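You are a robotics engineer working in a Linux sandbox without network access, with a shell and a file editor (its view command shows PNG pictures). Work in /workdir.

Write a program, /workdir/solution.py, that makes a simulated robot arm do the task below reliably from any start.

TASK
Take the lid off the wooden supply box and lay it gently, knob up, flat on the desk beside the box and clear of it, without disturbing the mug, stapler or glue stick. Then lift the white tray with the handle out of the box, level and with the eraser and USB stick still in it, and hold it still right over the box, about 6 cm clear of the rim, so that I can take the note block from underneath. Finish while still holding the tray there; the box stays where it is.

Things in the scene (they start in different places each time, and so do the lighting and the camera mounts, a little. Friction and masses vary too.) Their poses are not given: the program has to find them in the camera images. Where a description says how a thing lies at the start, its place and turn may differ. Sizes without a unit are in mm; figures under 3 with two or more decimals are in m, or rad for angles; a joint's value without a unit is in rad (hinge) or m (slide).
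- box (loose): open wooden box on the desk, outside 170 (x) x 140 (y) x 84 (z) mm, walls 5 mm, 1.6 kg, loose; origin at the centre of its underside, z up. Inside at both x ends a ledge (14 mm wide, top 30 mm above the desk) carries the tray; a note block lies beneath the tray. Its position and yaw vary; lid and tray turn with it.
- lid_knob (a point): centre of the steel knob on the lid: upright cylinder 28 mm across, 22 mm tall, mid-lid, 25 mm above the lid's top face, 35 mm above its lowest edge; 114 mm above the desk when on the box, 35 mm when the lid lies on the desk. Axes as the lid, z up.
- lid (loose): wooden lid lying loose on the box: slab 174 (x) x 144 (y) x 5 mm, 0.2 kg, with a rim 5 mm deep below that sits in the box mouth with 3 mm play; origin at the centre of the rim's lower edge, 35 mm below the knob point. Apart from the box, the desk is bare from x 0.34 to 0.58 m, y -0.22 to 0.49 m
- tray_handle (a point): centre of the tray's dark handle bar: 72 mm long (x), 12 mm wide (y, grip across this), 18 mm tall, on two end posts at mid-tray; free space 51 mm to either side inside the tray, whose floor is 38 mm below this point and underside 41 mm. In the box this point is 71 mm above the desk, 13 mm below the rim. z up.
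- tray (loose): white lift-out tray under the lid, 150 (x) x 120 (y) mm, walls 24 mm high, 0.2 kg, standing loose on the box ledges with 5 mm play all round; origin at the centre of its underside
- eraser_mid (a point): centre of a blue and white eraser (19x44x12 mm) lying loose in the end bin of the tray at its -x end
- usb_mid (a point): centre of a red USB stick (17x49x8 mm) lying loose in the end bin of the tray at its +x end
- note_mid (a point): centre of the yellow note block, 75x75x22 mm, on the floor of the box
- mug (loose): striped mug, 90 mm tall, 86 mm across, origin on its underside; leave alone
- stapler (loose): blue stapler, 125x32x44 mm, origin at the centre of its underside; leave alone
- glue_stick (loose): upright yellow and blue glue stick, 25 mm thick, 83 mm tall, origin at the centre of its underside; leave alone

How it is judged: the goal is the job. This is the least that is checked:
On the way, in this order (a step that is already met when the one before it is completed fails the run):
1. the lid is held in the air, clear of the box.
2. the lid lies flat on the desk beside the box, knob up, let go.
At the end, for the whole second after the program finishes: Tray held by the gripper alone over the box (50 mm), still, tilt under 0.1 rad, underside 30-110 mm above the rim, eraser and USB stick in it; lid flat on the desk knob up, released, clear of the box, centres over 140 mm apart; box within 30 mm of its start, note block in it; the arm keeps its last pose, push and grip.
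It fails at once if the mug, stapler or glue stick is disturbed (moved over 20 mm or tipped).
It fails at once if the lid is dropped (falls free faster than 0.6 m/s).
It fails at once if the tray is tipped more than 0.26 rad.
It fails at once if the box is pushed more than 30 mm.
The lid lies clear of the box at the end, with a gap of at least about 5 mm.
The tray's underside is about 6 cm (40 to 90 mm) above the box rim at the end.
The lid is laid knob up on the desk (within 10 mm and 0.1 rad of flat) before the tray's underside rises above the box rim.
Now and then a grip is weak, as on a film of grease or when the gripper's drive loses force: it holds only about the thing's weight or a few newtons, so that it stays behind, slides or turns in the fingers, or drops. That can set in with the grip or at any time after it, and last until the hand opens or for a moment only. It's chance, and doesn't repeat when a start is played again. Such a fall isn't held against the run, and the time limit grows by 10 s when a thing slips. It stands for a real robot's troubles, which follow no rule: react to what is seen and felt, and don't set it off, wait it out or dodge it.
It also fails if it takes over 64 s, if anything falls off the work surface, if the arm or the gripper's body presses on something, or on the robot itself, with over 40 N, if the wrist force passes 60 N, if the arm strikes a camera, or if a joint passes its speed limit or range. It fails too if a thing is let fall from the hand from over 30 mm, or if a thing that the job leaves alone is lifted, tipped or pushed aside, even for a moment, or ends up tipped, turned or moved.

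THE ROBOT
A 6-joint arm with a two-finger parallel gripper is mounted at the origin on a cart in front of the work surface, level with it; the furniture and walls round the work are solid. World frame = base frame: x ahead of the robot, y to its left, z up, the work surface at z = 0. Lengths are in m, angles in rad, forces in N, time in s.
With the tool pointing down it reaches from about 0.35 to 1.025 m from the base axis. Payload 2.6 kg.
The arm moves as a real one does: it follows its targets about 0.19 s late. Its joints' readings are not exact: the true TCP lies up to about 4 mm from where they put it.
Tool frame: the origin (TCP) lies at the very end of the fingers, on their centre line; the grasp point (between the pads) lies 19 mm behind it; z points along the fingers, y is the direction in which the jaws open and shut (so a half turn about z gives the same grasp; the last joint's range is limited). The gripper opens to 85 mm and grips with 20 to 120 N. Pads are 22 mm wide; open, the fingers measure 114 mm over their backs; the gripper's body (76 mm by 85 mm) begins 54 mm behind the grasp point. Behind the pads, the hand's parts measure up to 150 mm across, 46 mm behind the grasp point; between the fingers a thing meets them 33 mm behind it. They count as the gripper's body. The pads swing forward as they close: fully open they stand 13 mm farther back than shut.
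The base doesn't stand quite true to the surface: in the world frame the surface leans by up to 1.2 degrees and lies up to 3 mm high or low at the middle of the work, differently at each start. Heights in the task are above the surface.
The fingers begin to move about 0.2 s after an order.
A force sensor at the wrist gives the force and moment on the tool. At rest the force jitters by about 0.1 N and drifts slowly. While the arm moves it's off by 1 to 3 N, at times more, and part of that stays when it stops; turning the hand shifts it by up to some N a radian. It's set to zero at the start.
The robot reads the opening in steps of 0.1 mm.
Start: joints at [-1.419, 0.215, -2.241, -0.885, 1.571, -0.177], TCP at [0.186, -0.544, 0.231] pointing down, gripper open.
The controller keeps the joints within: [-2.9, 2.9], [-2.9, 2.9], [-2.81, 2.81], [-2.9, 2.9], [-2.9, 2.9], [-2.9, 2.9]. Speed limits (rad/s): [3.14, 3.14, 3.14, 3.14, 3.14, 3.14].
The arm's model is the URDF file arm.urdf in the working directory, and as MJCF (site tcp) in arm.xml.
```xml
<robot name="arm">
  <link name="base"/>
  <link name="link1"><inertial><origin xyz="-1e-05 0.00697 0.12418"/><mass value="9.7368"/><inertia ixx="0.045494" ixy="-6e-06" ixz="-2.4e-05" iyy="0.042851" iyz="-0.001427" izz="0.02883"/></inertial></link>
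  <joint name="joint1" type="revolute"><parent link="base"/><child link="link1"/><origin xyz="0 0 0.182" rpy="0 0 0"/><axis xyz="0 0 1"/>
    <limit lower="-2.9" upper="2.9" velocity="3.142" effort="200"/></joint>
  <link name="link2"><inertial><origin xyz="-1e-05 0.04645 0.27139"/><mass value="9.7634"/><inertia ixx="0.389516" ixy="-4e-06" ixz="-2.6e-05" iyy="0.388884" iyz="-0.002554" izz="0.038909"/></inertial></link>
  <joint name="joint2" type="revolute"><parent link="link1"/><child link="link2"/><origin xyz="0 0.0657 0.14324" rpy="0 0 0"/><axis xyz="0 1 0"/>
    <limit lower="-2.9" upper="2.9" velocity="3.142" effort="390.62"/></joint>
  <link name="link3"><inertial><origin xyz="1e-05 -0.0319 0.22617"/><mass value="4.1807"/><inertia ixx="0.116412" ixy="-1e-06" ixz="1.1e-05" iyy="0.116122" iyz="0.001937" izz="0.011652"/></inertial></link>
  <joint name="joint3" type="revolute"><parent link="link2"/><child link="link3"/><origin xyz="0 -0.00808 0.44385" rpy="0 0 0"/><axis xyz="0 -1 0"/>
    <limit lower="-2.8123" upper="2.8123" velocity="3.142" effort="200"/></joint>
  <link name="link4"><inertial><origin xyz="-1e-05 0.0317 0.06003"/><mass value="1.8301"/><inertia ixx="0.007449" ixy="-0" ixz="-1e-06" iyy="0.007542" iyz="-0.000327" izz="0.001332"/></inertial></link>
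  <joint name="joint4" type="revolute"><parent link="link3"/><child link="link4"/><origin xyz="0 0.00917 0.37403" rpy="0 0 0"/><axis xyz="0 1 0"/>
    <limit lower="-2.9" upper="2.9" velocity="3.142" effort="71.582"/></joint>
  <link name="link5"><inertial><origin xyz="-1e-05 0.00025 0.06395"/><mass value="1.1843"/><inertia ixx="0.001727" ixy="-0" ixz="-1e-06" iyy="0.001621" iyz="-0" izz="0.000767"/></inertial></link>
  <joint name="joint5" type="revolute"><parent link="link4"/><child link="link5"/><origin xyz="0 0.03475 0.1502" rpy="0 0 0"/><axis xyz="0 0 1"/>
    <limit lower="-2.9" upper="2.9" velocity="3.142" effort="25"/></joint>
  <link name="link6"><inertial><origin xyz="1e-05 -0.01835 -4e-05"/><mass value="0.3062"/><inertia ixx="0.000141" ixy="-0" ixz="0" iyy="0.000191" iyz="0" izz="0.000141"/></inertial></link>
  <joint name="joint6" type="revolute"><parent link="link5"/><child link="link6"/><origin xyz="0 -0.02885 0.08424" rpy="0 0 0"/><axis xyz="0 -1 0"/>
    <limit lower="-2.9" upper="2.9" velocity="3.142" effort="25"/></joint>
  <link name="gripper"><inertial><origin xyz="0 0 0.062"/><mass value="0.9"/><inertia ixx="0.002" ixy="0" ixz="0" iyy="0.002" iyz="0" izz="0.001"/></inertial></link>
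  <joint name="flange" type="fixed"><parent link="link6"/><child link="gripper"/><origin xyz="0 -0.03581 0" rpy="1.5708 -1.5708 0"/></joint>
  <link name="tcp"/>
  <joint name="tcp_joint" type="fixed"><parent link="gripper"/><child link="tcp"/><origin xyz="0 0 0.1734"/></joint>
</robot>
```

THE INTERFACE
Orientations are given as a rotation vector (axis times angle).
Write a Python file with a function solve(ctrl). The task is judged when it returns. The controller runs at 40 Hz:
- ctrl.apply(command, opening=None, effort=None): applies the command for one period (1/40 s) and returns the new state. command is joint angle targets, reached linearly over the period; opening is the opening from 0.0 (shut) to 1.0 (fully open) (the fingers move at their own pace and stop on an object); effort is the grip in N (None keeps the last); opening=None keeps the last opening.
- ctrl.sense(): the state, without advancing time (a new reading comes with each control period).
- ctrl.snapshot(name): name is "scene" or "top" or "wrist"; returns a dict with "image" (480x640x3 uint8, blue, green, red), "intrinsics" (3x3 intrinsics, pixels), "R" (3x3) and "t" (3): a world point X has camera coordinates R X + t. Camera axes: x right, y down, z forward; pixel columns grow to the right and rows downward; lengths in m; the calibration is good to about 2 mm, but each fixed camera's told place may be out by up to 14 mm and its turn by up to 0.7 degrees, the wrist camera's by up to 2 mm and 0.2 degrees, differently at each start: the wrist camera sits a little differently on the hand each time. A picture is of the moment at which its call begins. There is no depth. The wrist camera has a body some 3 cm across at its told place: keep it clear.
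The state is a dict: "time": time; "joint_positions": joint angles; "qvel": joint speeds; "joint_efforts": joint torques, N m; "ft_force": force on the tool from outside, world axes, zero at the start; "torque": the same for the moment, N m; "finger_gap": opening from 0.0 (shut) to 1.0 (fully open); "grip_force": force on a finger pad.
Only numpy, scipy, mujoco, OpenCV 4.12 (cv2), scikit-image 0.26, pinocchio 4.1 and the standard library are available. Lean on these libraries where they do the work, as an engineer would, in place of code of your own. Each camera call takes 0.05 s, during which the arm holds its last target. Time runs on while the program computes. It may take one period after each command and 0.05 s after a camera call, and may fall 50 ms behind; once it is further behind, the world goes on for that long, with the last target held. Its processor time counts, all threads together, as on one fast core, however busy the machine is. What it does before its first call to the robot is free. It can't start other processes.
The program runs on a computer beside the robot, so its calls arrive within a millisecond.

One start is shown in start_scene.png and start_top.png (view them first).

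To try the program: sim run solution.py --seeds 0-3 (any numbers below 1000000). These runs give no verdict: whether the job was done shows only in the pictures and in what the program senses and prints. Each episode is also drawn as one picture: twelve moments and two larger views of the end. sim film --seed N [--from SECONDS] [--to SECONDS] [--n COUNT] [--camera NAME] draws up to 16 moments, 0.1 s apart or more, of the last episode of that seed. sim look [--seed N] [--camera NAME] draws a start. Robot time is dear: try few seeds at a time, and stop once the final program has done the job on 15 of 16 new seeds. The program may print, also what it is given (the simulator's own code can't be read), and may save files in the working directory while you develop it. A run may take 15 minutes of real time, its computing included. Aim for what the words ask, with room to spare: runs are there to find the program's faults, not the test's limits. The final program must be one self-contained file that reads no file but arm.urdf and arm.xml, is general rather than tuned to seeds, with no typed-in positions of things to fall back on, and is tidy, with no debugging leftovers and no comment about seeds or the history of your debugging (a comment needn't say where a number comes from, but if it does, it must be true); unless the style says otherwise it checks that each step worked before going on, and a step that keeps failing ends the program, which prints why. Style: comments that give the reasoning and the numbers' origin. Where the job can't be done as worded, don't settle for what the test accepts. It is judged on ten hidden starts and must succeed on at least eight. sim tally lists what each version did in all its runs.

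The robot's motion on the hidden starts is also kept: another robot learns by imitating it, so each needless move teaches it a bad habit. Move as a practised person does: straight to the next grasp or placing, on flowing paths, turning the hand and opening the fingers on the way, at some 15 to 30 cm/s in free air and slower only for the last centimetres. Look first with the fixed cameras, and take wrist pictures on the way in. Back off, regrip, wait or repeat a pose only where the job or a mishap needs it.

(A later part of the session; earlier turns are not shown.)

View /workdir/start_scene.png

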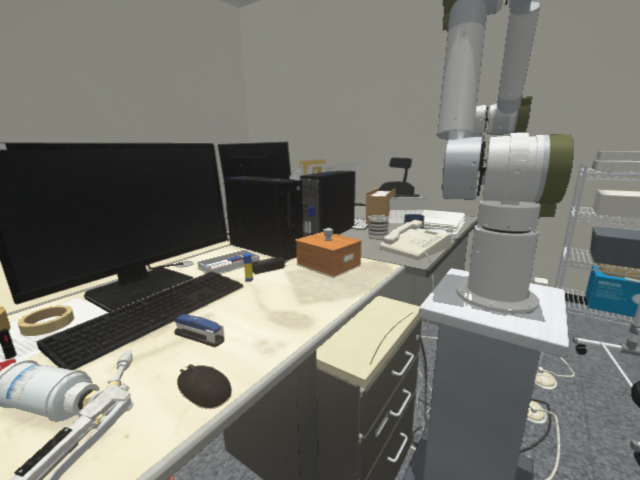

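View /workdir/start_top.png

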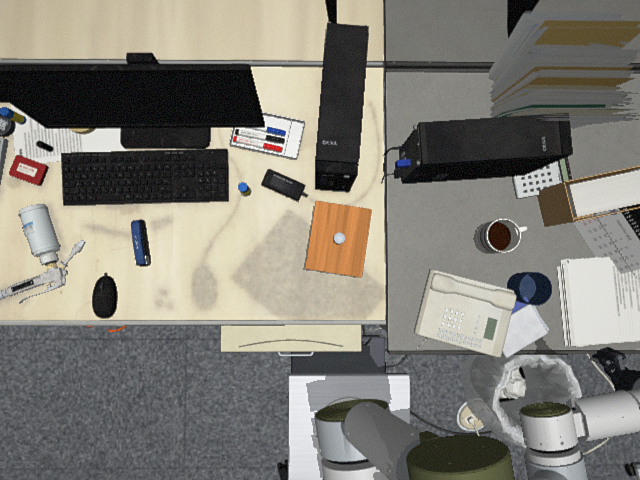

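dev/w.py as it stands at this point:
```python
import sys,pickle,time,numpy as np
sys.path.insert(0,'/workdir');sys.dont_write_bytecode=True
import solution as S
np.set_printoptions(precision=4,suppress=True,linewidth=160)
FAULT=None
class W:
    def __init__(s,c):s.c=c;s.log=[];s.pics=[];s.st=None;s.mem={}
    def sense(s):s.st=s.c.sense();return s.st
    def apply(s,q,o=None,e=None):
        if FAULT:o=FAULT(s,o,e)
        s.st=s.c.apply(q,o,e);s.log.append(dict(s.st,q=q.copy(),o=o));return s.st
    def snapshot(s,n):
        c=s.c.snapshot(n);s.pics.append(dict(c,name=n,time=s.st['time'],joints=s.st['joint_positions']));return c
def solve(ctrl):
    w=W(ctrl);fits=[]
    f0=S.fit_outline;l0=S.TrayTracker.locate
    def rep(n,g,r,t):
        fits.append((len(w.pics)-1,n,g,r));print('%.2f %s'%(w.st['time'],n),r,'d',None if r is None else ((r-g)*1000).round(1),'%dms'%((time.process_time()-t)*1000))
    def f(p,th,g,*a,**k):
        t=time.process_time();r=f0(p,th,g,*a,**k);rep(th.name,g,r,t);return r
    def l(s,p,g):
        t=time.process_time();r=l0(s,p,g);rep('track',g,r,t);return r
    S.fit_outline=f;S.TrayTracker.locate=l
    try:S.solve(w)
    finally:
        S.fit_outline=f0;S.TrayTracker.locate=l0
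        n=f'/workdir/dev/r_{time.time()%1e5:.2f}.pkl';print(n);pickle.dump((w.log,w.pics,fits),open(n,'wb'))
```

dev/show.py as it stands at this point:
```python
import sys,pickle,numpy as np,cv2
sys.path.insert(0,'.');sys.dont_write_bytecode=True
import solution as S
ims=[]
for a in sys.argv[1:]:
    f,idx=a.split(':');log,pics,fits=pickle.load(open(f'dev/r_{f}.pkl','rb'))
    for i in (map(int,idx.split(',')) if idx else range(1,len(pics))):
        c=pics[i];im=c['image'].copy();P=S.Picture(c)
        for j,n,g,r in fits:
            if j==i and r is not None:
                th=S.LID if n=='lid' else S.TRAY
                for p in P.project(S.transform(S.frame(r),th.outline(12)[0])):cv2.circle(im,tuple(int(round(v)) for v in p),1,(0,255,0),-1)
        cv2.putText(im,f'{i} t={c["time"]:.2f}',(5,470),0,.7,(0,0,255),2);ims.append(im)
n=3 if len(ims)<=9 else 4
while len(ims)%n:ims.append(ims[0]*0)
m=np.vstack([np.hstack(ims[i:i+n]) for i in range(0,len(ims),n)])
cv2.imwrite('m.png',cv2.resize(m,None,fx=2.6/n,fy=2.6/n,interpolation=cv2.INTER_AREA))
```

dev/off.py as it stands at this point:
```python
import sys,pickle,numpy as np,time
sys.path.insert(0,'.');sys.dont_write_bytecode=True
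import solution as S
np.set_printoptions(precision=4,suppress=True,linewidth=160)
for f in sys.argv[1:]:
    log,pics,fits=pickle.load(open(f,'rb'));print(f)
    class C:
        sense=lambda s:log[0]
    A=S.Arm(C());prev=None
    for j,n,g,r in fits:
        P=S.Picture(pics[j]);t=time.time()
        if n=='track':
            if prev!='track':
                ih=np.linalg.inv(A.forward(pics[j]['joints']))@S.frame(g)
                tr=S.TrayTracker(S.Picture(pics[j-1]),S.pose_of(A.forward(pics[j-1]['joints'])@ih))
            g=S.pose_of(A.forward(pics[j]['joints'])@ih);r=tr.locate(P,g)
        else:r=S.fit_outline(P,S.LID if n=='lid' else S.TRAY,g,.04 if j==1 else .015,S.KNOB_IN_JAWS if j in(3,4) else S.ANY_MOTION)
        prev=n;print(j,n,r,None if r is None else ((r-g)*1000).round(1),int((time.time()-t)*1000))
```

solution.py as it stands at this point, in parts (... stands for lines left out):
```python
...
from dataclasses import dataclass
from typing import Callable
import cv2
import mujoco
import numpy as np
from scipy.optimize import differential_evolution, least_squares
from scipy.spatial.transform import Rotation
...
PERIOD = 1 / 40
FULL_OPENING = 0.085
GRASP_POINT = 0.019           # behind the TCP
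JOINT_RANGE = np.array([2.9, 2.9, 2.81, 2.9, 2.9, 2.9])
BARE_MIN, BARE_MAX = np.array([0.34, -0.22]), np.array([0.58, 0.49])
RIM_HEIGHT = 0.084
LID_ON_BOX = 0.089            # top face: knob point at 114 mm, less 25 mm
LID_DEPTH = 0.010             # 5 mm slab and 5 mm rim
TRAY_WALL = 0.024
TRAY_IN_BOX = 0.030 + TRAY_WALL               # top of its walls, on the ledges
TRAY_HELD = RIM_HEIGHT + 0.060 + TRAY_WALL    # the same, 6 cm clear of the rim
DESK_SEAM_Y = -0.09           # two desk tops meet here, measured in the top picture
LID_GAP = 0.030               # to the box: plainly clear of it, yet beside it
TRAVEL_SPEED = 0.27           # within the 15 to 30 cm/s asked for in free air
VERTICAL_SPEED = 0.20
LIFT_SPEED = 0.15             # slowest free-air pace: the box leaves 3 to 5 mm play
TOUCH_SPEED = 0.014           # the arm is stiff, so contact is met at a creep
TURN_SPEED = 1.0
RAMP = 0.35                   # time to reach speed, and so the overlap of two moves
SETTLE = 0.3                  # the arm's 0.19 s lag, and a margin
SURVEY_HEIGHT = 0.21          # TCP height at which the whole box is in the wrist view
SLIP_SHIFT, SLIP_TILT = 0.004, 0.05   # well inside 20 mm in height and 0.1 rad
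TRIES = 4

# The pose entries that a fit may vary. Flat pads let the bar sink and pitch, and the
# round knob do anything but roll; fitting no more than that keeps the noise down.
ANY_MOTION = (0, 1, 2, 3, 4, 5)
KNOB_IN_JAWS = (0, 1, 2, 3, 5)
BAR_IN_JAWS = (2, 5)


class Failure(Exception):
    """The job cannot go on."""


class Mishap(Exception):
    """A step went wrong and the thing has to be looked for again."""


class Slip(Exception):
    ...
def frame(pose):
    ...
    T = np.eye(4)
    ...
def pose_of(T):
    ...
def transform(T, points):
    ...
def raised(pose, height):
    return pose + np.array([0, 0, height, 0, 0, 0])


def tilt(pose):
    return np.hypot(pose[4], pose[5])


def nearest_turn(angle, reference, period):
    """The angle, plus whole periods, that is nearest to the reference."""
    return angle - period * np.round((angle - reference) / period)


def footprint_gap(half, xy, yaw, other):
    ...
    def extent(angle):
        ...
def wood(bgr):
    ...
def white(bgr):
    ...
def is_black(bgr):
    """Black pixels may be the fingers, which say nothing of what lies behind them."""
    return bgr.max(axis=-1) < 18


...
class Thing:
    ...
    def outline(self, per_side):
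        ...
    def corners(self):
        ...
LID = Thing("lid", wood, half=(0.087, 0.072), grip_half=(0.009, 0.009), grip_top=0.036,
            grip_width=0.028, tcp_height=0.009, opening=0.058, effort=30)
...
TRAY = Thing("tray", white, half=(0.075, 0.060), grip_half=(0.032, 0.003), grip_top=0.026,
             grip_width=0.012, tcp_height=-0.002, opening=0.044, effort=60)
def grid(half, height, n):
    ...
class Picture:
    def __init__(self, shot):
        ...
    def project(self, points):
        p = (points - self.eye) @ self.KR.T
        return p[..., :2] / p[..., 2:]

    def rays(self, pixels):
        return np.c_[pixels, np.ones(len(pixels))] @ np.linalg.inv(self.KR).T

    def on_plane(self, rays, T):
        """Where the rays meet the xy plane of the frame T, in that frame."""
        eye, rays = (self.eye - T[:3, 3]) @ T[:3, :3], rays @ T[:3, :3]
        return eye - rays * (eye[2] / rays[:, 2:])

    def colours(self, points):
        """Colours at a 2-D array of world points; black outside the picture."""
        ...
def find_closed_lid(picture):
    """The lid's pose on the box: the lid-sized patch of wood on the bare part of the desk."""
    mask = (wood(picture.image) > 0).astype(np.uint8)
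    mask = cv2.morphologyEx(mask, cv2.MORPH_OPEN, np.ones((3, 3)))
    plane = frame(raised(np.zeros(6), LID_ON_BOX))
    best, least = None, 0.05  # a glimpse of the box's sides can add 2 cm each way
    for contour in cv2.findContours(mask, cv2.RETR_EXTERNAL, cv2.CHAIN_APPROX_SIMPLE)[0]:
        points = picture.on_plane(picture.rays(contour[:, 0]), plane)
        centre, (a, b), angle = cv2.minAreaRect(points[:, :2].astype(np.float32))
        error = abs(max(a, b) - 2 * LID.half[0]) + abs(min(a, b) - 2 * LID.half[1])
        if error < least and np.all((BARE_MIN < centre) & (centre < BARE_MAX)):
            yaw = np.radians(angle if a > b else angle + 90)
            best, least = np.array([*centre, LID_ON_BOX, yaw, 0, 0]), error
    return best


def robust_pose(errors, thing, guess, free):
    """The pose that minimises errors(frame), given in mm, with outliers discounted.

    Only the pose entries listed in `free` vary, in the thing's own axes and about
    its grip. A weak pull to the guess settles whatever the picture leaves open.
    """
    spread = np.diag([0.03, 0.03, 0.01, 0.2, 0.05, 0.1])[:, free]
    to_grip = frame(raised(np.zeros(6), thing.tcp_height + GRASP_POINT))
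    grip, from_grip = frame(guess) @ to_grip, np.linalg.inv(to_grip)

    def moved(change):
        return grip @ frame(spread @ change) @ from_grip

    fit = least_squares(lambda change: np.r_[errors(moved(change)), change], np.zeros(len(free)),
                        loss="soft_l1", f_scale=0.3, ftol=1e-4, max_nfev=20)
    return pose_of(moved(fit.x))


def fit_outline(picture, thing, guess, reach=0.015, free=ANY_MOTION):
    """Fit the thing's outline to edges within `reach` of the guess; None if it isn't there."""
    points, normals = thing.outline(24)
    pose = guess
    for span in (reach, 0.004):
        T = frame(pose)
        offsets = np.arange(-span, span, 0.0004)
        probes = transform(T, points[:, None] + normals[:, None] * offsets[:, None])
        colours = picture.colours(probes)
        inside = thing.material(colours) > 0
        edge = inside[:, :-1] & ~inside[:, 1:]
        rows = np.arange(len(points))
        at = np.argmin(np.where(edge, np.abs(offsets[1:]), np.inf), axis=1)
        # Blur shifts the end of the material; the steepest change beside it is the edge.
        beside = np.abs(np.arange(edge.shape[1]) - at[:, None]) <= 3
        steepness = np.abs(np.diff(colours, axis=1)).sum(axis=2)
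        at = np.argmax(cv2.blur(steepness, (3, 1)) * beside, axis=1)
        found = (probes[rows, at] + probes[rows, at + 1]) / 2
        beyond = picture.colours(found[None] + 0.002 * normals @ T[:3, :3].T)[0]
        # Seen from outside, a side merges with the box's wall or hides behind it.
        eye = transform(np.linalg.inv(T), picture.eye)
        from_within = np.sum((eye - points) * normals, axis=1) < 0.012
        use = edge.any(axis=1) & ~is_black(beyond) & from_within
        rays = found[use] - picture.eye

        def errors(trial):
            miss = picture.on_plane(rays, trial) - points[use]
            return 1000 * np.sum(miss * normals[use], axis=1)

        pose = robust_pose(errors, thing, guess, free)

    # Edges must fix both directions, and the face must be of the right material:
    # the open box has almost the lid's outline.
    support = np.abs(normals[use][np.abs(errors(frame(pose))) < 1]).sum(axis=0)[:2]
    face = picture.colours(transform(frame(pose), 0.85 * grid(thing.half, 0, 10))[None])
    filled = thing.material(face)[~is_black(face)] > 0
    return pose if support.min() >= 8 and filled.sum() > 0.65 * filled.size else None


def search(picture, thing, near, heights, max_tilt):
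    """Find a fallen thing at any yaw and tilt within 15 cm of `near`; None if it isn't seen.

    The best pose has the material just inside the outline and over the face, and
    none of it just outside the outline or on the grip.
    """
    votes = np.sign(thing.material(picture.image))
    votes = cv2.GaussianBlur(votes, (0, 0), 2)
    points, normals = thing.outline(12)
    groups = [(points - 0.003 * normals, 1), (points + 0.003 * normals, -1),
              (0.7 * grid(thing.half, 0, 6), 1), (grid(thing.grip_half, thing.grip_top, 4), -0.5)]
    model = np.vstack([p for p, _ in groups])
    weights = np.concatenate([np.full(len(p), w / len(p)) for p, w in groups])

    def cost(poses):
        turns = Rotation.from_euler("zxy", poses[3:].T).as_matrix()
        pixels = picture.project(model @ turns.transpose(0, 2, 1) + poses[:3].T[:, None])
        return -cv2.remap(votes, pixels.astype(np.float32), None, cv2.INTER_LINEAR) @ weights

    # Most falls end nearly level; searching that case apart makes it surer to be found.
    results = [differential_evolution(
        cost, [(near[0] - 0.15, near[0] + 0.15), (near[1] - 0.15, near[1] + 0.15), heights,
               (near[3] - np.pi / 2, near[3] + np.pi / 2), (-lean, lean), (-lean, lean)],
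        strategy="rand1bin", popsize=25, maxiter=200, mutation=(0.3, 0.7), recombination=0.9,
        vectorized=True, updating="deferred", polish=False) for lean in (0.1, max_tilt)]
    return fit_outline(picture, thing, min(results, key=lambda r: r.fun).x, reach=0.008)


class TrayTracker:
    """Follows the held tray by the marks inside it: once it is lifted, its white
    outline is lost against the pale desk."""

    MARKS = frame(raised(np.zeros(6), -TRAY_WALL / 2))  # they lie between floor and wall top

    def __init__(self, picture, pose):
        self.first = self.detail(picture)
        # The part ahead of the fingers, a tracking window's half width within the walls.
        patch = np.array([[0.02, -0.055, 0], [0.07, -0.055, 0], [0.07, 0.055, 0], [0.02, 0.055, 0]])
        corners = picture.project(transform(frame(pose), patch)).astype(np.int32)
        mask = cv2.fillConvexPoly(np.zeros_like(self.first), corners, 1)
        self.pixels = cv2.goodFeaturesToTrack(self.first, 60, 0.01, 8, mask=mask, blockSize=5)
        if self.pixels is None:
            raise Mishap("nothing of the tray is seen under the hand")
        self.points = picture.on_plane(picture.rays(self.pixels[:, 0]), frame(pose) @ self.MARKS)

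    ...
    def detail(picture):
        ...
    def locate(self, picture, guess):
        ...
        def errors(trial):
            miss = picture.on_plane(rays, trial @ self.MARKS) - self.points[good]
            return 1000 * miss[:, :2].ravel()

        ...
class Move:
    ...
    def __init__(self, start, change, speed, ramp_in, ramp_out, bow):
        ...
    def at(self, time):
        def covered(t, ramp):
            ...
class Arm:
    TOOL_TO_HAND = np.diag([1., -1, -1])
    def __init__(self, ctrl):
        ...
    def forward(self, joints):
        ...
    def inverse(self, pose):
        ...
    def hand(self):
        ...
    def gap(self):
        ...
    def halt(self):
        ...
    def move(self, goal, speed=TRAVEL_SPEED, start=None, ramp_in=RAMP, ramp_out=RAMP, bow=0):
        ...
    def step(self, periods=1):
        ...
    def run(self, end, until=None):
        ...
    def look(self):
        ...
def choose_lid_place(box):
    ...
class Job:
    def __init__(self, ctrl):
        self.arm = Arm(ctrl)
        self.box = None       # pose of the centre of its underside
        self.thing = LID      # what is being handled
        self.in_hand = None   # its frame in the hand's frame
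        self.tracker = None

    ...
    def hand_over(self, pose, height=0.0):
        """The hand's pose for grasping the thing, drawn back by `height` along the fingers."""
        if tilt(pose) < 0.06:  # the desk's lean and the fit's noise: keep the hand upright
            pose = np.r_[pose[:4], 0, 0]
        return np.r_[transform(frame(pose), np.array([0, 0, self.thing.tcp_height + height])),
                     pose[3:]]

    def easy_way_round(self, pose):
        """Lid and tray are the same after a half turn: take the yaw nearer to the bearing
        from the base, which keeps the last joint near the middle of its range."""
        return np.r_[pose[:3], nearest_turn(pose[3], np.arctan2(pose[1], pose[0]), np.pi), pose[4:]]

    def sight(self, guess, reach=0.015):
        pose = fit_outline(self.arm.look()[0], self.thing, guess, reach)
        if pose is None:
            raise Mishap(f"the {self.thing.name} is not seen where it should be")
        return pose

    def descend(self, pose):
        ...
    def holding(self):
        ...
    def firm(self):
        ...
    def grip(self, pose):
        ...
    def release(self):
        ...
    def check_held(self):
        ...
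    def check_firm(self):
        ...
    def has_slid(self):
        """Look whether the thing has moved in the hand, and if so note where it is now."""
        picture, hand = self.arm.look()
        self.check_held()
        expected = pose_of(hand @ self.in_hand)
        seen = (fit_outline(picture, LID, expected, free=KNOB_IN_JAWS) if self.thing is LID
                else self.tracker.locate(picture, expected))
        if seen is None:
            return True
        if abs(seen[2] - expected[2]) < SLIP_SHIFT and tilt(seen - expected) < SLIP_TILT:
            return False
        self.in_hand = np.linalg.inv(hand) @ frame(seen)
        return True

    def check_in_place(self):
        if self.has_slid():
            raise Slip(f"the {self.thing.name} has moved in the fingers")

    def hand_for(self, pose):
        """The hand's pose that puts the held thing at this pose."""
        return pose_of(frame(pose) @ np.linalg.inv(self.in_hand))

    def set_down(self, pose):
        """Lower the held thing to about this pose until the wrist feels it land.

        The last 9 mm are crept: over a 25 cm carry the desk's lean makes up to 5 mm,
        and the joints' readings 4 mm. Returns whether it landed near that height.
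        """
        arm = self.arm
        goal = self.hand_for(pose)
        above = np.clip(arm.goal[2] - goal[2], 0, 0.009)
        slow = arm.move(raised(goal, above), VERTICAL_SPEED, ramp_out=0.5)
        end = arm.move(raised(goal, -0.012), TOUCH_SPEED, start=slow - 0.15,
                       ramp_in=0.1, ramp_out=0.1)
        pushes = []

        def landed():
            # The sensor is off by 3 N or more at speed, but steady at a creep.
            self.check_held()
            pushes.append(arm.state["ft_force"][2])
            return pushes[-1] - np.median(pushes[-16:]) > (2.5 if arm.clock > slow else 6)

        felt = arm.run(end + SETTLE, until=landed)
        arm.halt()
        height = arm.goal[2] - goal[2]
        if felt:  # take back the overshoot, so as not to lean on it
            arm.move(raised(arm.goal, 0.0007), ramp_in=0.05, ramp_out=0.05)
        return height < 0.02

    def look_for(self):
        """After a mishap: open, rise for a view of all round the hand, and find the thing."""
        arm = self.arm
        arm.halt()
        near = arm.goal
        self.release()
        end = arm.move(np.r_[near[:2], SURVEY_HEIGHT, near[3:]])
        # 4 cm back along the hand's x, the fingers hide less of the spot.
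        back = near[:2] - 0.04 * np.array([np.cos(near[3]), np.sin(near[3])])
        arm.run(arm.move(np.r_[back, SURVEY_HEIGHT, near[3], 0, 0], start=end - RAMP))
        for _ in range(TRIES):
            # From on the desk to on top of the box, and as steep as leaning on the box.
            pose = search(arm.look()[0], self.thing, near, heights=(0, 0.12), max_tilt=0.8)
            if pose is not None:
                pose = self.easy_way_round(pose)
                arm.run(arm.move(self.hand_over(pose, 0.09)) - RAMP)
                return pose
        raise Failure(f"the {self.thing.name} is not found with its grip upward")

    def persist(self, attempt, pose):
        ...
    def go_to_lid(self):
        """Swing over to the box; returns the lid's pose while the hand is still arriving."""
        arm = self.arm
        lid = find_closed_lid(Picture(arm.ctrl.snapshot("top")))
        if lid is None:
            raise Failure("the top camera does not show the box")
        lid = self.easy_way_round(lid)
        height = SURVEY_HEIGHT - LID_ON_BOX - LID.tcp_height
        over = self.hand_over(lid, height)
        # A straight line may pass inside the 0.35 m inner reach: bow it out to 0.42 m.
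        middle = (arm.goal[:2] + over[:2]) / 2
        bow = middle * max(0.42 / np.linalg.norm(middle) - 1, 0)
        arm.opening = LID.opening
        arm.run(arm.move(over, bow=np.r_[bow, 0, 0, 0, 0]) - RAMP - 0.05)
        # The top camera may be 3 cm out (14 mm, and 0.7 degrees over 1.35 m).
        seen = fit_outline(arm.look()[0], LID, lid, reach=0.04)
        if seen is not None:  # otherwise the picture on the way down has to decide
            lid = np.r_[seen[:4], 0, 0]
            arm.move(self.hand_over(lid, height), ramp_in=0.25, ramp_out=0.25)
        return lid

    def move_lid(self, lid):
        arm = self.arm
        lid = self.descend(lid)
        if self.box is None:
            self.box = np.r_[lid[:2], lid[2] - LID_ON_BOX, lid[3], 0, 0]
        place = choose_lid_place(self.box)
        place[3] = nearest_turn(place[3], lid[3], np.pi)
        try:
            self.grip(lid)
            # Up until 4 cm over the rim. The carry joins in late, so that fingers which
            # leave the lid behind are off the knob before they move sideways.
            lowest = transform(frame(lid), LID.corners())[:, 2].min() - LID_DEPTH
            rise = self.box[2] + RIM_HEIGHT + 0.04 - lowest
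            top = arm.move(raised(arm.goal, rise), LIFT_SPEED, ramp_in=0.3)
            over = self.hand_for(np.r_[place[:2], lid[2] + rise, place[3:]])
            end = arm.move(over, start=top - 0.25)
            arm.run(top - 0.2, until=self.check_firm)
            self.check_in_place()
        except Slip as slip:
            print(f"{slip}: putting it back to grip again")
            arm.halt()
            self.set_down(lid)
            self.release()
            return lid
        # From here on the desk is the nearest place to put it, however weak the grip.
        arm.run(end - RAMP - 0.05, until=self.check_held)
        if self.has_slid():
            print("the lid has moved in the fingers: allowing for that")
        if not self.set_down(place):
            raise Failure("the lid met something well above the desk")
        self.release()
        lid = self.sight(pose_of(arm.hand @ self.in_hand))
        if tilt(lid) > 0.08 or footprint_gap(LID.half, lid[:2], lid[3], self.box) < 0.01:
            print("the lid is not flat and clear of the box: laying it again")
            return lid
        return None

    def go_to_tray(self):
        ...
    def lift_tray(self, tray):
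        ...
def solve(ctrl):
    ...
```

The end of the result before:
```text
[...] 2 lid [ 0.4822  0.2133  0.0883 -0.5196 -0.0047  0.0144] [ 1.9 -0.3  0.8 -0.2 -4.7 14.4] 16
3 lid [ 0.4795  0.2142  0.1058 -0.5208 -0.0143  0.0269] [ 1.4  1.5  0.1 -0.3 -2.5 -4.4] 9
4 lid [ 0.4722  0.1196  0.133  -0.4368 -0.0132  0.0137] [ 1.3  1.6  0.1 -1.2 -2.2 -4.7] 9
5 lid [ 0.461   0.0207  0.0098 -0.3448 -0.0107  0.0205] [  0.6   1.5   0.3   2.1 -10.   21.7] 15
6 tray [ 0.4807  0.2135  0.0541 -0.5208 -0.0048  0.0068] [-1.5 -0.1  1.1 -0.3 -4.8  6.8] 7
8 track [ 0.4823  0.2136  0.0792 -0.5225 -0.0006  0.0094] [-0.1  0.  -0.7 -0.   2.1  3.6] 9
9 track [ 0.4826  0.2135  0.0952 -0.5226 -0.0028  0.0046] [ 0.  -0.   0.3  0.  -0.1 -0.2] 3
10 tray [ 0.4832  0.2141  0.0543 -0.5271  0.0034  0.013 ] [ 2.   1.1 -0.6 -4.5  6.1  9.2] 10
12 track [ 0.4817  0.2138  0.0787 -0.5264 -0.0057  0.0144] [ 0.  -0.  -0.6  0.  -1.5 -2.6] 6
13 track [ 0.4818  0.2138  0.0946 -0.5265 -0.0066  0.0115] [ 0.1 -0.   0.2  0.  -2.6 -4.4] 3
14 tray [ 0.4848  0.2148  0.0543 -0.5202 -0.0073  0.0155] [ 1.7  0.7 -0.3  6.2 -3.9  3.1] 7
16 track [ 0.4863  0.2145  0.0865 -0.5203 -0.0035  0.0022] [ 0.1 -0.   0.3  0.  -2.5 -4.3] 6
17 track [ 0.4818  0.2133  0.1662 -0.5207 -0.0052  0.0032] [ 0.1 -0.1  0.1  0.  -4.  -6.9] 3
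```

```bash
cd /workdir; python3 - <<'E'
s=open('solution.py').read()
def rep(a,b):
    global s
    assert s.count(a)==1,a
    s=s.replace(a,b)
rep('''        steepness = np.abs(np.diff(colours, axis=1)).sum(axis=2)
        at = np.argmax(cv2.blur(steepness, (3, 1)) * beside, axis=1)
        found = (probes[rows, at] + probes[rows, at + 1]) / 2
''','''        weight = beside * np.abs(np.diff(colours, axis=1)).sum(axis=2) ** 3 + 1e-9
        shift = weight @ (offsets[:-1] + offsets[1:]) / (2 * weight.sum(axis=1))
        found = transform(T, points + normals * shift[:, None])
''')
rep("        rows = np.arange(len(points))\n","")
rep('thing.outline(24)','thing.outline(48)')
rep('support.min() >= 8','support.min() >= 16')
rep('f_scale=0.3','f_scale=0.4')
rep('''        if tilt(pose) < 0.06:  # the desk's lean and the fit's noise: keep the hand upright
            pose = np.r_[pose[:4], 0, 0]
''','')
rep('''def nearest_turn''','''def levelled(pose):
    """The pose without its tilt, if that may be only the desk's lean and a fit's noise."""
    return np.r_[pose[:4], 0, 0] if tilt(pose) < FLAT else pose


def nearest_turn''')
rep('''where it should be")
        return pose''','''where it should be")
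        return levelled(pose)''')
rep('pose = self.easy_way_round(pose)','pose = self.easy_way_round(levelled(pose))')
rep('tilt(lid) > 0.08','tilt(lid) >= FLAT')
rep('0.004, 0.05   #','0.004, 0.06   #')
rep('TRIES = 4\n',"FLAT = 0.08                   # under the task's 0.1 rad, over the lean plus a fit's noise\nTRIES = 4\n")
open('solution.py','w').write(s)
E
python3 dev/off.py dev/r_*.pkl | grep -v track;  sim run dev/w.py --seeds 3-6
```

```text
dev/r_17401.38.pkl
1 lid [ 0.4494  0.1253  0.0913 -0.3787  0.0117 -0.0071] [-8.6 -3.7  2.3 23.3 11.7 -7.1] 15
2 lid [ 0.4522  0.125   0.0915 -0.3709  0.0066  0.0112] [ 2.4 -1.5  1.6 -2.9  6.6 11.2] 9
3 lid [ 0.4468  0.1253  0.1077 -0.3788  0.003   0.0156] [ 0.4  0.3  0.9 -3.1 -2.8 -7.2] 8
4 lid [ 0.455   0.2177  0.1367 -0.3794  0.0018 -0.0029] [ 0.3  0.3  0.8 -3.7 -3.8 -9.7] 8
5 lid [ 0.4611  0.3172  0.0141 -0.3784 -0.0062  0.0006] [ 0.8  1.1  1.8 -4.6 -6.7  1.6] 12
6 tray [ 0.4543  0.1262  0.0578 -0.3751  0.0312 -0.0025] [ 2.6  0.9  2.6 -1.1 31.2 -2.5] 12
dev/r_17403.23.pkl
1 lid [ 0.4208  0.121   0.0864  0.4193  0.0126 -0.0069] [-11.8  -5.7  -2.6  19.4  12.6  -6.9] 14
2 lid [0.423  0.121  0.0861 0.4193 0.0024 0.0032] [ 2.5 -0.9  1.  -0.   2.4  3.2] 9
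3 lid [0.4188 0.1209 0.104  0.4167 0.0072 0.021 ] [ 1.7  1.   0.4 -0.6 -6.7 15. ] 8
4 lid [0.4403 0.2226 0.1324 0.3256 0.0059 0.0107] [ 0.2  0.2  0.4 -0.7 -3.6 10.8] 7
5 lid [ 0.4608  0.3256  0.0107  0.2418 -0.0058 -0.0212] [  0.6   1.4   1.   -2.6  -6.3 -20.3] 11
6 tray [ 0.4245  0.1219  0.0536  0.4176  0.0067 -0.0046] [ 1.6  1.5  2.3 -0.8  6.7 -4.6] 10
dev/r_17408.66.pkl
1 lid [ 0.4804  0.2134  0.0881 -0.52   -0.0004  0.0133] [ 11.3 -17.2  -0.9  20.3  -0.4  13.3] 13
2 lid [ 0.4822  0.2134  0.0884 -0.5207 -0.0092  0.0154] [ 1.9 -0.2  0.9 -1.3 -9.2 15.4] 9
3 lid [ 0.4794  0.2142  0.1058 -0.5204 -0.0147  0.0262] [ 1.3  1.5  0.1  0.1 -2.9 -5.1] 7
4 lid [ 0.4721  0.1196  0.133  -0.4366 -0.0132  0.0136] [ 1.2  1.6  0.1 -1.1 -2.2 -4.8] 6
5 lid [ 0.461   0.0205  0.0099 -0.3456 -0.0035  0.0199] [ 0.6  1.2  0.4  1.3 -2.9 21.2] 10
6 tray [ 0.4809  0.2134  0.0542 -0.521  -0.0032  0.0072] [-1.3 -0.2  1.2 -0.5 -3.2  7.2] 8
10 tray [ 0.4833  0.214   0.0542 -0.5269  0.0041  0.0132] [ 2.   0.9 -0.8 -4.4  6.7  9.4] 8
14 tray [ 0.4847  0.2148  0.0542 -0.5185 -0.0028  0.0164] [ 1.6  0.7 -0.4  8.   0.6  3.9] 7
seed 3: ran (20.4 s)
  peaks (forces smoothed over 0.04 s; joint_speed as a share of its limit): {'wrist_N': 8.39, 'joint_speed': 0.29}
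  printed:
    2.62 lid [ 0.4672  0.0824  0.0844 -0.1645  0.005  -0.0201] d [ -0.2   9.2  -4.6  17.5   5.  -20.1] 18ms
    2.95 lid [ 0.469   0.0818  0.0845 -0.1636  0.0057 -0.0189] d [  1.8  -0.6   0.1   0.9   5.7 -18.9] 11ms
    4.70 lid None d None 6ms
    the lid has moved in the fingers: putting it back to grip again
    6.85 lid [ 0.4704  0.0824  0.0847 -0.1652  0.0003 -0.0207] d [  1.4   0.7   0.2  -1.5   0.3 -20.7] 7ms
    8.53 lid None d None 10ms
    the lid has moved in the fingers: putting it back to grip again
    10.68 lid [ 0.4716  0.0832  0.0848 -0.1656 -0.0021 -0.0204] d [  1.2   0.7   0.1  -0.5  -2.1 -20.4] 11ms
    12.35 lid [ 0.4689  0.084   0.1016 -0.1643 -0.0024 -0.006 ] d [  0.4   0.7   0.    1.   -3.  -17.9] 9ms
    12.93 lid None d None 8ms
    the lid has moved in the fingers: allowing for that
    14.95 lid [ 0.4692  0.2613  0.0066 -0.1632 -0.0046 -0.0237] d [  0.9   1.1   0.7   0.4  -5.1 -22.4] 10ms
    16.25 tray [ 0.4695  0.0816  0.0511 -0.164  -0.0048 -0.0231] d [  0.5  -0.2   1.6  -0.4  -4.8 -23.1] 10ms
    18.15 track [ 0.4713  0.0814  0.0799 -0.164  -0.0004 -0.0001] d [ 0.  -0.   0.   0.  -0.1 -0.5] 2ms
    19.10 track [ 0.4681  0.0815  0.1617 -0.1635 -0.0011 -0.0024] d [ 0.1 -0.  -0.2  0.  -0.9 -5.4] 1ms
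    Done: the lid is on the desk and the tray is held over the box.
    /workdir/dev/r_17789.11.pkl
seed 4: ran (13.5 s)
  peaks (forces smoothed over 0.04 s; joint_speed as a share of its limit): {'wrist_N': 9.15, 'joint_speed': 0.43}
  printed:
    3.10 lid None d None 16ms
    3.42 lid [ 0.4533  0.2212  0.0891 -0.7308 -0.0039  0.011 ] d [11.9 -6.5  0.1 30.2 -3.9 11. ] 15ms
    5.17 lid [ 0.4492  0.22    0.1055 -0.73   -0.0014  0.0136] d [ 0.2 -0.2 -0.1  1.   1.5  1.7] 3ms
    5.90 lid [ 0.4517  0.0996  0.1312 -0.4374 -0.0001  0.0112] d [ 0.2 -0.1 -0.1  1.   0.9  1.8] 6ms
    7.95 lid [ 0.4527  0.0032  0.0109 -0.2062 -0.0058  0.0107] d [ 0.5  0.   0.7  1.7 -3.8 11.7] 11ms
    9.38 tray [ 0.4527  0.2188  0.0564 -0.7288 -0.0012  0.0197] d [-0.6 -2.4  2.3  2.  -1.2 19.7] 10ms
    11.22 track [ 0.4534  0.2201  0.0813 -0.7286 -0.0022  0.0001] d [ 0.  -0.   0.1  0.  -2.  -2.2] 1ms
    12.20 track [ 0.4523  0.2215  0.1667 -0.73   -0.0056 -0.0031] d [ 0.1 -0.1  0.2  0.  -5.3 -5.9] 2ms
    Done: the lid is on the desk and the tray is held over the box.
    /workdir/dev/r_17781.94.pkl
seed 5: ran (15.43 s, 0.58 s of it while the program computed)
  peaks (forces smoothed over 0.04 s; joint_speed as a share of its limit): {'wrist_N': 8.64, 'joint_speed': 0.34}
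  printed:
    2.90 lid [0.4127 0.1725 0.0865 1.5934 0.0131 0.0095] d [-0.1 -2.1 -2.5 47.1 13.1  9.5] 15ms
    3.23 lid [ 0.4137  0.1734  0.0873  1.5956  0.0072 -0.0092] d [ 1.   1.   0.9  2.3  7.2 -9.2] 11ms
    4.97 lid [0.4092 0.1723 0.1036 1.5945 0.0158 0.0133] d [ 0.2 -0.3 -0.4 -1.3 17.8  0.4] 8ms
    5.65 lid [0.4193 0.279  0.1311 1.598  0.0144 0.0025] d [ 0.2 -0.3 -0.4 -2.1 14.7  0.4] 7ms
    7.53 lid [ 0.4281  0.3806  0.0118  1.5916  0.0145 -0.0194] d [ -0.    0.3   0.8  -4.3  13.1 -18.9] 13ms
    8.90 tray None d None 11ms
    the tray is not seen where it should be: looking for it
    10.07 tray [ 0.4134  0.1723  0.0553  1.592   0.0152 -0.0132] d [  0.1  -1.5  -0.5   6.4  93.  -26.3] 12ms
    11.31 tray [ 0.4134  0.1724  0.0543  1.5915  0.016  -0.0041] d [-0.   0.1 -1.  -0.4 16.  -4.1] 9ms
    13.16 track [ 0.4157  0.173   0.0794  1.5917 -0.0014  0.0007] d [ 0.  -0.  -0.   0.  -1.5 -0. ] 1ms
    14.13 track [ 0.413   0.1735  0.1646  1.5938 -0.0006  0.0029] d [-0.  -0.  -0.1  0.  -0.3 -0. ] 1ms
    Done: the lid is on the desk and the tray is held over the box.
    /workdir/dev/r_17784.59.pkl
seed 6: ran (12.75 s)
  peaks (forces smoothed over 0.04 s; joint_speed as a share of its limit): {'wrist_N': 8.66, 'joint_speed': 0.29}
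  printed:
    2.55 lid [ 0.524   0.0293  0.0908 -0.1538  0.0078  0.0114] d [ 0.2  2.   1.8  8.4  7.8 11.4] 15ms
    2.88 lid [ 0.5257  0.0286  0.0908 -0.1528  0.0017  0.0163] d [ 1.8 -0.7  0.   1.   1.7 16.3] 7ms
    4.62 lid [ 0.5219  0.0293  0.1078 -0.1543  0.004   0.0262] d [ 0.4 -0.3  0.2 -0.8  2.5 16. ] 7ms
    5.28 lid [ 0.4964  0.1253  0.1343 -0.157   0.0014  0.0152] d [ 0.2 -0.6  0.7 -3.   1.2  8. ] 7ms
    7.28 lid [ 0.4692  0.2205  0.0135 -0.1542 -0.0092  0.0131] d [  0.9   0.2   0.9  -1.2 -10.3  14.2] 11ms
    8.62 tray [ 0.524   0.0292  0.0577 -0.1538 -0.0048  0.0136] d [-1.7  0.6  1.9 -1.  -4.8 13.6] 7ms
    10.47 track [ 0.5248  0.029   0.0824 -0.1534  0.     -0.0002] d [ 0.  -0.  -0.2 -0.  -0.4 -2.7] 2ms
    11.45 track [ 0.5253  0.0285  0.1683 -0.1524 -0.     -0.0003] d [ 0.  -0.  -0.  -0.  -0.4 -2.6] 2ms
    Done: the lid is on the desk and the tray is held over the box.
    /workdir/dev/r_17783.44.pkl
seed 3 drawn, picture: /workdir/pics/film_10_3.png
seed 4 drawn, picture: /workdir/pics/film_10_4.png
seed 5 drawn, picture: /workdir/pics/film_10_5.png
seed 6 drawn, picture: /workdir/pics/film_10_6.png
4 run
```

```bash
cd /workdir; python3 dev/show.py 17789.11:3,7,8 17781.94:1 17784.59:6,7
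```

View /workdir/m.png

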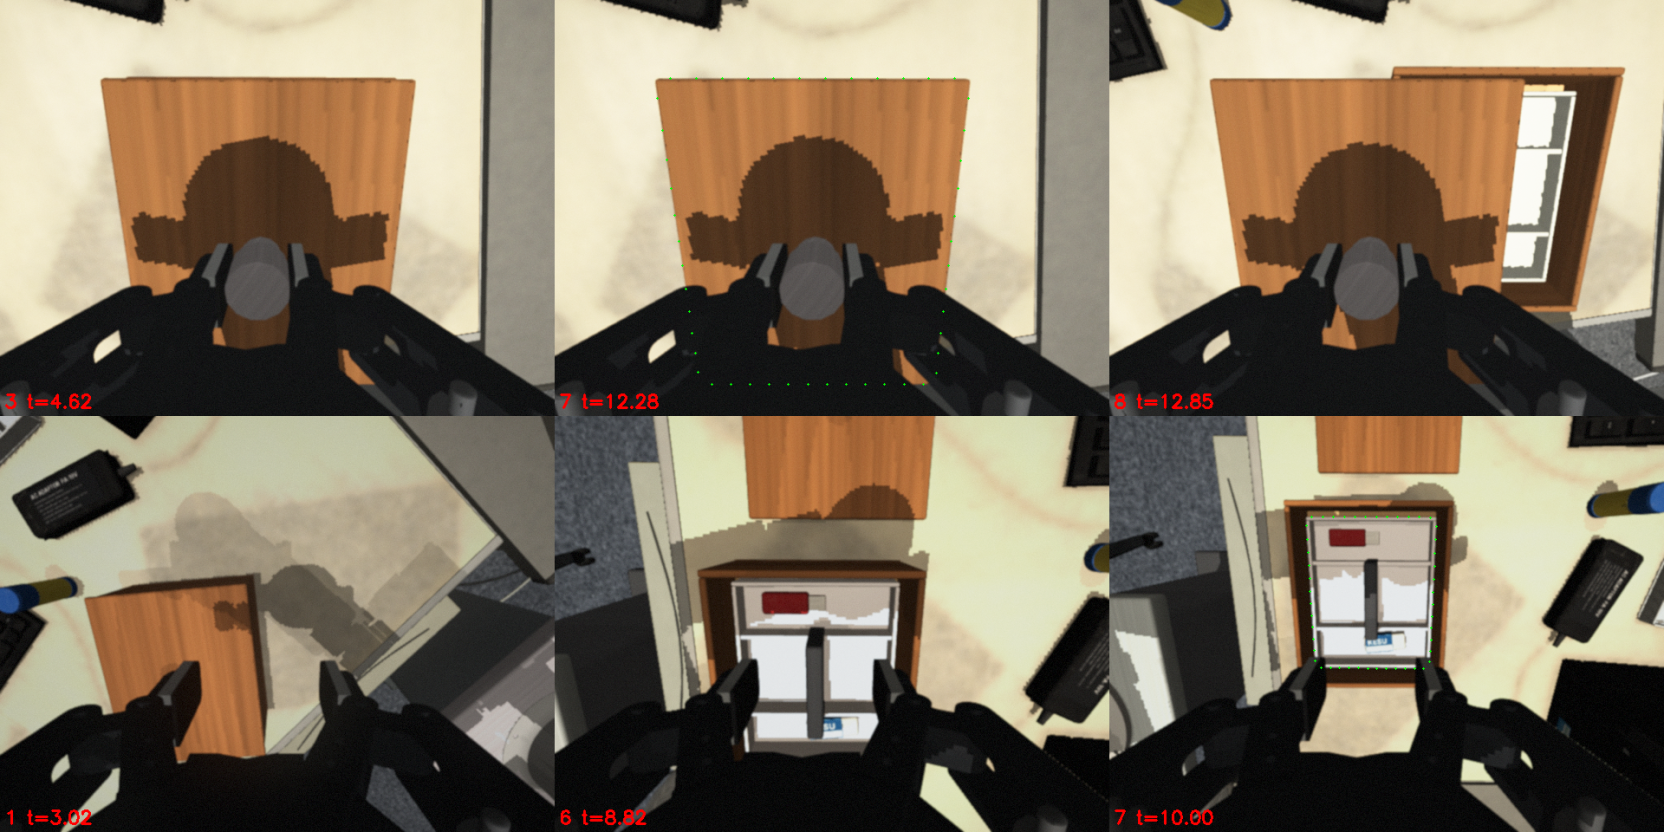

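```bash
cd /workdir; python3 - <<'E'
s=open('solution.py').read()
def rep(a,b):
    global s
    assert s.count(a)==1,a
    s=s.replace(a,b)
a=s.index('def robust_pose');b=s.index('    # Edges must fix')
s=s[:a]+'''def robust_pose(errors, thing, guess, freedom):
    """The pose that minimises errors(frame), given in mm, with outliers discounted.

    `freedom` is in the thing's own axes and about its grip. It scales a weak pull
    to the guess, which settles whatever the picture leaves open.
    """
    spread = np.diag(freedom)[:, np.flatnonzero(freedom)]
    to_grip = frame(raised(np.zeros(6), thing.tcp_height + GRASP_POINT))
    grip, from_grip = frame(guess) @ to_grip, np.linalg.inv(to_grip)

    def moved(change):
        return grip @ frame(spread @ change) @ from_grip

    fit = least_squares(lambda change: np.r_[errors(moved(change)), change],
                        np.zeros(spread.shape[1]), loss="soft_l1", f_scale=0.4,
                        ftol=1e-4, max_nfev=20)
    return pose_of(moved(fit.x))


def fit_outline(picture, thing, guess, reach=(0.015, 0.015), freedom=LOOSE, on_box=False):
    """Fit the thing's outline to the edges of its material; None if it isn't there.

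    `reach` is how far inside and outside the guessed outline edges are sought.
    """
    points, normals = thing.outline(48)
    # Seen from outside, a side merges with the box's wall or hides behind it. The
    # closed box then ends at the wall's foot, 2 mm in from the lid's edge.
    eye = transform(np.linalg.inv(frame(guess)), picture.eye)
    outside = np.sum((eye - points) * normals, axis=1)
    visible = on_box | (outside < 0.035)
    if on_box:
        points = points - (outside[:, None] > 0.006) * (0.002 * normals + [0, 0, LID_ON_BOX])

    pose = guess
    for inward, outward in (reach, (0.003, 0.003)):
        T = frame(pose)
        offsets = np.arange(-inward, outward, 0.0004)
        probes = transform(T, points[:, None] + normals[:, None] * offsets[:, None])
        colours = picture.colours(probes)
        inside = thing.material(colours) > 0
        edge = inside[:, :-1] & ~inside[:, 1:]
        at = np.argmin(np.where(edge, np.abs(offsets[1:]), np.inf), axis=1)
        # Blur shifts the end of the material; the steepest change beside it is the edge.
        beside = np.abs(np.arange(edge.shape[1]) - at[:, None]) <= 3
        weight = beside * np.abs(np.diff(colours, axis=1)).sum(axis=2) ** 3 + 1e-9
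        shift = weight @ (offsets[:-1] + offsets[1:]) / (2 * weight.sum(axis=1))
        found = transform(T, points + normals * shift[:, None])
        beyond = picture.colours(found[None] + 0.002 * normals @ T[:3, :3].T)[0]
        use = edge.any(axis=1) & ~is_black(beyond) & visible
        rays = found[use] - picture.eye

        def errors(trial):
            miss = picture.on_plane(rays, trial, points[use, 2:]) - points[use]
            return 1000 * np.sum(miss * normals[use], axis=1)

        pose = robust_pose(errors, thing, guess, freedom)

'''+s[b:]
rep('''    def on_plane(self, rays, T):
        """Where the rays meet the xy plane of the frame T, in that frame."""''','''    def on_plane(self, rays, T, height):
        """Where the rays reach this height in the frame T, in that frame."""''')
rep('rays * (eye[2] / rays[:, 2:])','rays * (eye[2] - height) / rays[:, 2:]')
rep("    plane = frame(raised(np.zeros(6), LID_ON_BOX))\n","")
rep("contour[:, 0]), plane)","contour[:, 0]), np.eye(4), LID_ON_BOX)")
rep("MARKS = frame(raised(np.zeros(6), -TRAY_WALL / 2))","MARK_HEIGHT = -TRAY_WALL / 2")
rep("self.points = picture.on_plane(picture.rays(self.pixels[:, 0]), frame(pose) @ self.MARKS)","rays = picture.rays(self.pixels[:, 0])\n        self.points = picture.on_plane(rays, frame(pose), self.MARK_HEIGHT)")
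rep("trial @ self.MARKS","trial, self.MARK_HEIGHT")
rep("return bgr.max(axis=-1) < 18","return (bgr.max(axis=-1) < 40) & (wood(bgr) < 2)")
a=s.index('# The pose entries');b=s.index('\n\nclass Failure')
s=s[:a]+'''# How far a fit may expect each pose entry to be off; 0 fixes it. Flat pads let the bar
# only sink and pitch, and the knob also spin: fitting no more keeps the noise down.
LOOSE = (0.03, 0.03, 0.01, 0.2, 0.05, 0.05)
KNOB_IN_JAWS = (0.003, 0.002, 0.02, 0.2, 0, 0.1)
BAR_IN_JAWS = (0, 0, 0.02, 0, 0, 0.1)
'''+s[b:]
rep('reach=0.008)','reach=(0.008, 0.008))')
rep('reach=0.04)','reach=(0.04, 0.04), on_box=True)')
rep('''    def sight(self, guess, reach=0.015):
        pose = fit_outline(self.arm.look()[0], self.thing, guess, reach)''','''    def sight(self, guess):
        pose = fit_outline(self.arm.look()[0], self.thing, guess, on_box=self.box is None)''')
rep('''        seen = (fit_outline(picture, LID, expected, free=KNOB_IN_JAWS) if self.thing is LID
                else self.tracker.locate(picture, expected))
''','''        if self.thing is LID:  # a sinking lid only looks smaller; wood farther out is the box
            seen = fit_outline(picture, LID, expected, (0.015, 0.005), KNOB_IN_JAWS)
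        else:
            seen = self.tracker.locate(picture, expected)
''')
rep('abs(seen[2] - expected[2]) < SLIP_SHIFT','expected[2] - seen[2] < SLIP_SHIFT')
rep('def set_down(self, pose):','def set_down(self, pose, creep=0.009):')
rep('goal[2], 0, 0.009)','goal[2], 0, creep)')
rep('''        if self.has_slid():
            print("the lid has moved in the fingers: allowing for that")
        if not self.set_down(place):
''','''        if self.has_slid():
            print("the lid has moved in the fingers: setting it down with more care")
            landed = self.set_down(place, creep=0.02)
        else:
            landed = self.set_down(place)
        if not landed:
''')
rep("# pose of the centre of its underside","# pose of its underside's centre, noted before it is opened")
open('solution.py','w').write(s)
s=open('dev/off.py').read()
s=s.replace(".04 if j==1 else .015,S.KNOB_IN_JAWS if j in(3,4) else S.ANY_MOTION","(.04,.04) if j==1 else (.015,.005) if j in (3,4) else (.015,.015),S.KNOB_IN_JAWS if j in(3,4) else S.LOOSE,j<3")
open('dev/off.py','w').write(s)
E
python3 dev/off.py dev/r_*.pkl | grep -v track
```

```text
dev/r_17401.38.pkl
1 lid [ 0.4494  0.1255  0.0908 -0.3768  0.0165 -0.0033] [-8.6 -3.4  1.8 25.2 16.5 -3.3] 24
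2 lid [ 0.4523  0.1249  0.0914 -0.3706  0.0069  0.0131] [ 2.5 -1.5  1.5 -2.7  6.9 13.1] 10
3 lid [ 0.4468  0.1253  0.1077 -0.3788  0.003   0.0156] [ 0.4  0.3  0.9 -3.1 -2.8 -7.2] 6
4 lid [ 0.455   0.2177  0.1367 -0.3793  0.0023 -0.0016] [ 0.3  0.3  0.9 -3.7 -3.3 -8.4] 6
5 lid [ 0.461   0.317   0.0141 -0.3775  0.0011 -0.0002] [ 0.7  0.8  1.8 -3.7  0.5  0.8] 10
6 tray [ 0.4543  0.1261  0.0578 -0.376   0.0328 -0.0013] [ 2.6  0.8  2.6 -2.  32.8 -1.3] 10
dev/r_17403.23.pkl
1 lid [0.4211 0.1207 0.0857 0.4203 0.0325 0.0062] [-11.5  -6.1  -3.3  20.3  32.5   6.2] 17
2 lid [0.4229 0.1209 0.0861 0.4191 0.004  0.0029] [ 2.5 -0.9  1.  -0.3  4.   2.9] 9
3 lid [0.4189 0.1209 0.104  0.4169 0.0073 0.0206] [ 1.7  1.   0.4 -0.4 -6.5 14.6] 6
4 lid [0.4403 0.2226 0.1324 0.3254 0.0063 0.0095] [ 0.2  0.2  0.4 -0.9 -3.2  9.5] 7
5 lid [ 0.4608  0.3256  0.0107  0.2418 -0.0057 -0.0212] [  0.6   1.4   1.1  -2.6  -6.3 -20.3] 12
6 tray [ 0.4244  0.1219  0.0536  0.4173  0.0062 -0.0062] [ 1.6  1.5  2.3 -1.   6.2 -6.2] 10
dev/r_17408.66.pkl
1 lid [ 0.4786  0.2056  0.0939 -0.525   0.0713 -0.0384] [  9.5 -24.9   4.9  15.3  71.3 -38.4] 19
2 lid [ 0.4822  0.2134  0.0885 -0.5208 -0.01    0.0156] [  1.9  -0.2   1.   -1.3 -10.   15.6] 9
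3 lid [ 0.4794  0.2142  0.1058 -0.5204 -0.0147  0.0263] [ 1.3  1.4  0.1  0.2 -2.9 -5. ] 10
4 lid [ 0.4721  0.1196  0.133  -0.4365 -0.0131  0.0137] [ 1.2  1.6  0.1 -1.  -2.1 -4.6] 9
5 lid [ 0.461   0.0205  0.0099 -0.3457 -0.0033  0.02  ] [ 0.6  1.2  0.4  1.2 -2.6 21.3] 13
6 tray [ 0.4809  0.2134  0.0542 -0.5211 -0.0045  0.0066] [-1.4 -0.2  1.2 -0.6 -4.5  6.6] 9
10 tray [ 0.4832  0.2141  0.0541 -0.5264  0.0021  0.0127] [ 1.9  1.  -0.8 -3.8  4.8  8.9] 9
14 tray [ 0.4847  0.2148  0.0541 -0.5186 -0.0031  0.0154] [ 1.6  0.7 -0.4  7.8  0.2  3. ] 8
dev/r_17781.94.pkl
1 lid [ 0.4508  0.2209  0.0894 -0.7303 -0.0017  0.0061] [ 9.5 -6.8  0.4 30.6 -1.7  6.1] 14
2 lid [ 0.4532  0.2212  0.0891 -0.7297 -0.0041  0.0117] [11.9 -6.5  0.1 31.3 -4.1 11.7] 14
3 lid [ 0.4492  0.2199  0.1055 -0.73   -0.0015  0.0134] [ 0.2 -0.2 -0.1  1.   1.4  1.5] 6
4 lid [ 0.4517  0.0996  0.1312 -0.4372  0.0003  0.0121] [ 0.2 -0.2 -0.   1.1  1.3  2.8] 5
5 lid [ 0.4527  0.0032  0.0109 -0.2064 -0.0068  0.0114] [ 0.5  0.1  0.8  1.4 -4.9 12.4] 10
6 tray [ 0.4522  0.2192  0.0561 -0.7294 -0.004   0.0127] [-1.1 -2.   2.   1.3 -4.  12.7] 10
dev/r_17783.44.pkl
1 lid [ 0.5239  0.029   0.0902 -0.1543  0.024   0.01  ] [ 0.2  1.7  1.2  7.9 24.  10. ] 16
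2 lid [ 0.5257  0.0286  0.0908 -0.153   0.0023  0.0167] [ 1.8 -0.7 -0.   0.8  2.3 16.7] 11
3 lid [ 0.5219  0.0293  0.1078 -0.1541  0.0041  0.0268] [ 0.4 -0.3  0.2 -0.6  2.6 16.6] 7
4 lid [ 0.4964  0.1254  0.134  -0.1571  0.0007  0.0107] [ 0.2 -0.5  0.4 -3.1  0.5  3.5] 8
5 lid [ 0.4692  0.2205  0.0135 -0.1543 -0.0091  0.0128] [  0.9   0.2   0.9  -1.2 -10.2  13.9] 13
6 tray [ 0.524   0.0293  0.0577 -0.1534 -0.0081  0.0131] [-1.8  0.7  1.9 -0.7 -8.1 13.1] 9
dev/r_17784.59.pkl
1 lid [0.4127 0.1725 0.0865 1.5936 0.0133 0.0096] [-0.1 -2.1 -2.5 47.2 13.3  9.6] 14
2 lid [ 0.4137  0.1734  0.0873  1.5954  0.0073 -0.0072] [ 1.1  0.9  0.8  2.   7.3 -7.2] 9
3 lid [0.4093 0.1723 0.1035 1.5949 0.0181 0.0134] [ 0.2 -0.3 -0.4 -0.9 20.2  0.5] 6
4 lid [0.4193 0.279  0.131  1.5977 0.0162 0.0026] [ 0.2 -0.3 -0.5 -2.4 16.5  0.5] 6
5 lid [ 0.4285  0.3806  0.0117  1.5926  0.0139 -0.0095] [ 0.4  0.3  0.8 -3.2 12.5 -8.9] 10
6 tray [ 0.4133  0.1752  0.0551  1.5895  0.0102 -0.0508] [ -0.4   1.8   2.8  -6.2  10.2 -50.8] 9
7 tray [ 0.4135  0.1723  0.0554  1.5925  0.0155 -0.0098] [  0.1  -1.5  -0.4   6.9  93.3 -23. ] 11
8 tray [ 0.4133  0.1724  0.0543  1.5914  0.0146 -0.0058] [-0.1  0.1 -1.  -0.6 14.6 -5.8] 8
dev/r_17789.11.pkl
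1 lid [ 0.4672  0.0825  0.0842 -0.1647  0.0059 -0.0198] [ -0.2   9.3  -4.8  17.3   5.9 -19.8] 16
2 lid [ 0.469   0.0817  0.0845 -0.1639  0.0067 -0.0201] [  1.8  -0.7   0.1   0.7   6.7 -20.1] 9
3 lid [ 0.4655  0.0828  0.1016 -0.1648 -0.0019 -0.0051] [  1.1   0.7   0.4  -1.   -2.8 -16.9] 9
4 lid [ 0.4704  0.0826  0.0848 -0.1654 -0.0032 -0.0195] [  1.4   0.8   0.3  -1.7  -3.2 -19.5] 9
5 lid [ 0.4681  0.0831  0.1028 -0.1636 -0.0006 -0.0082] [  0.3   0.6   0.1   0.4  -1.  -17.7] 12
6 lid [ 0.4716  0.0832  0.0848 -0.1657 -0.0025 -0.0196] [  1.2   0.8   0.1  -0.5  -2.5 -19.6] 10
7 lid [ 0.4688  0.0839  0.1016 -0.1643  0.0004 -0.0052] [  0.3   0.6   0.1   1.1  -0.2 -17.1] 13
8 lid [ 0.4717  0.166   0.1303 -0.1482 -0.0451 -0.02  ] [  1.7   1.5   0.1  16.6 -45.6 -19.3] 13
9 lid [ 0.4692  0.2612  0.0067 -0.1626 -0.0019 -0.0202] [  0.9   1.    0.8   1.   -2.3 -18.9] 11
10 tray [ 0.4695  0.0816  0.0511 -0.1641 -0.0052 -0.0225] [  0.5  -0.1   1.6  -0.5  -5.2 -22.5] 10
```

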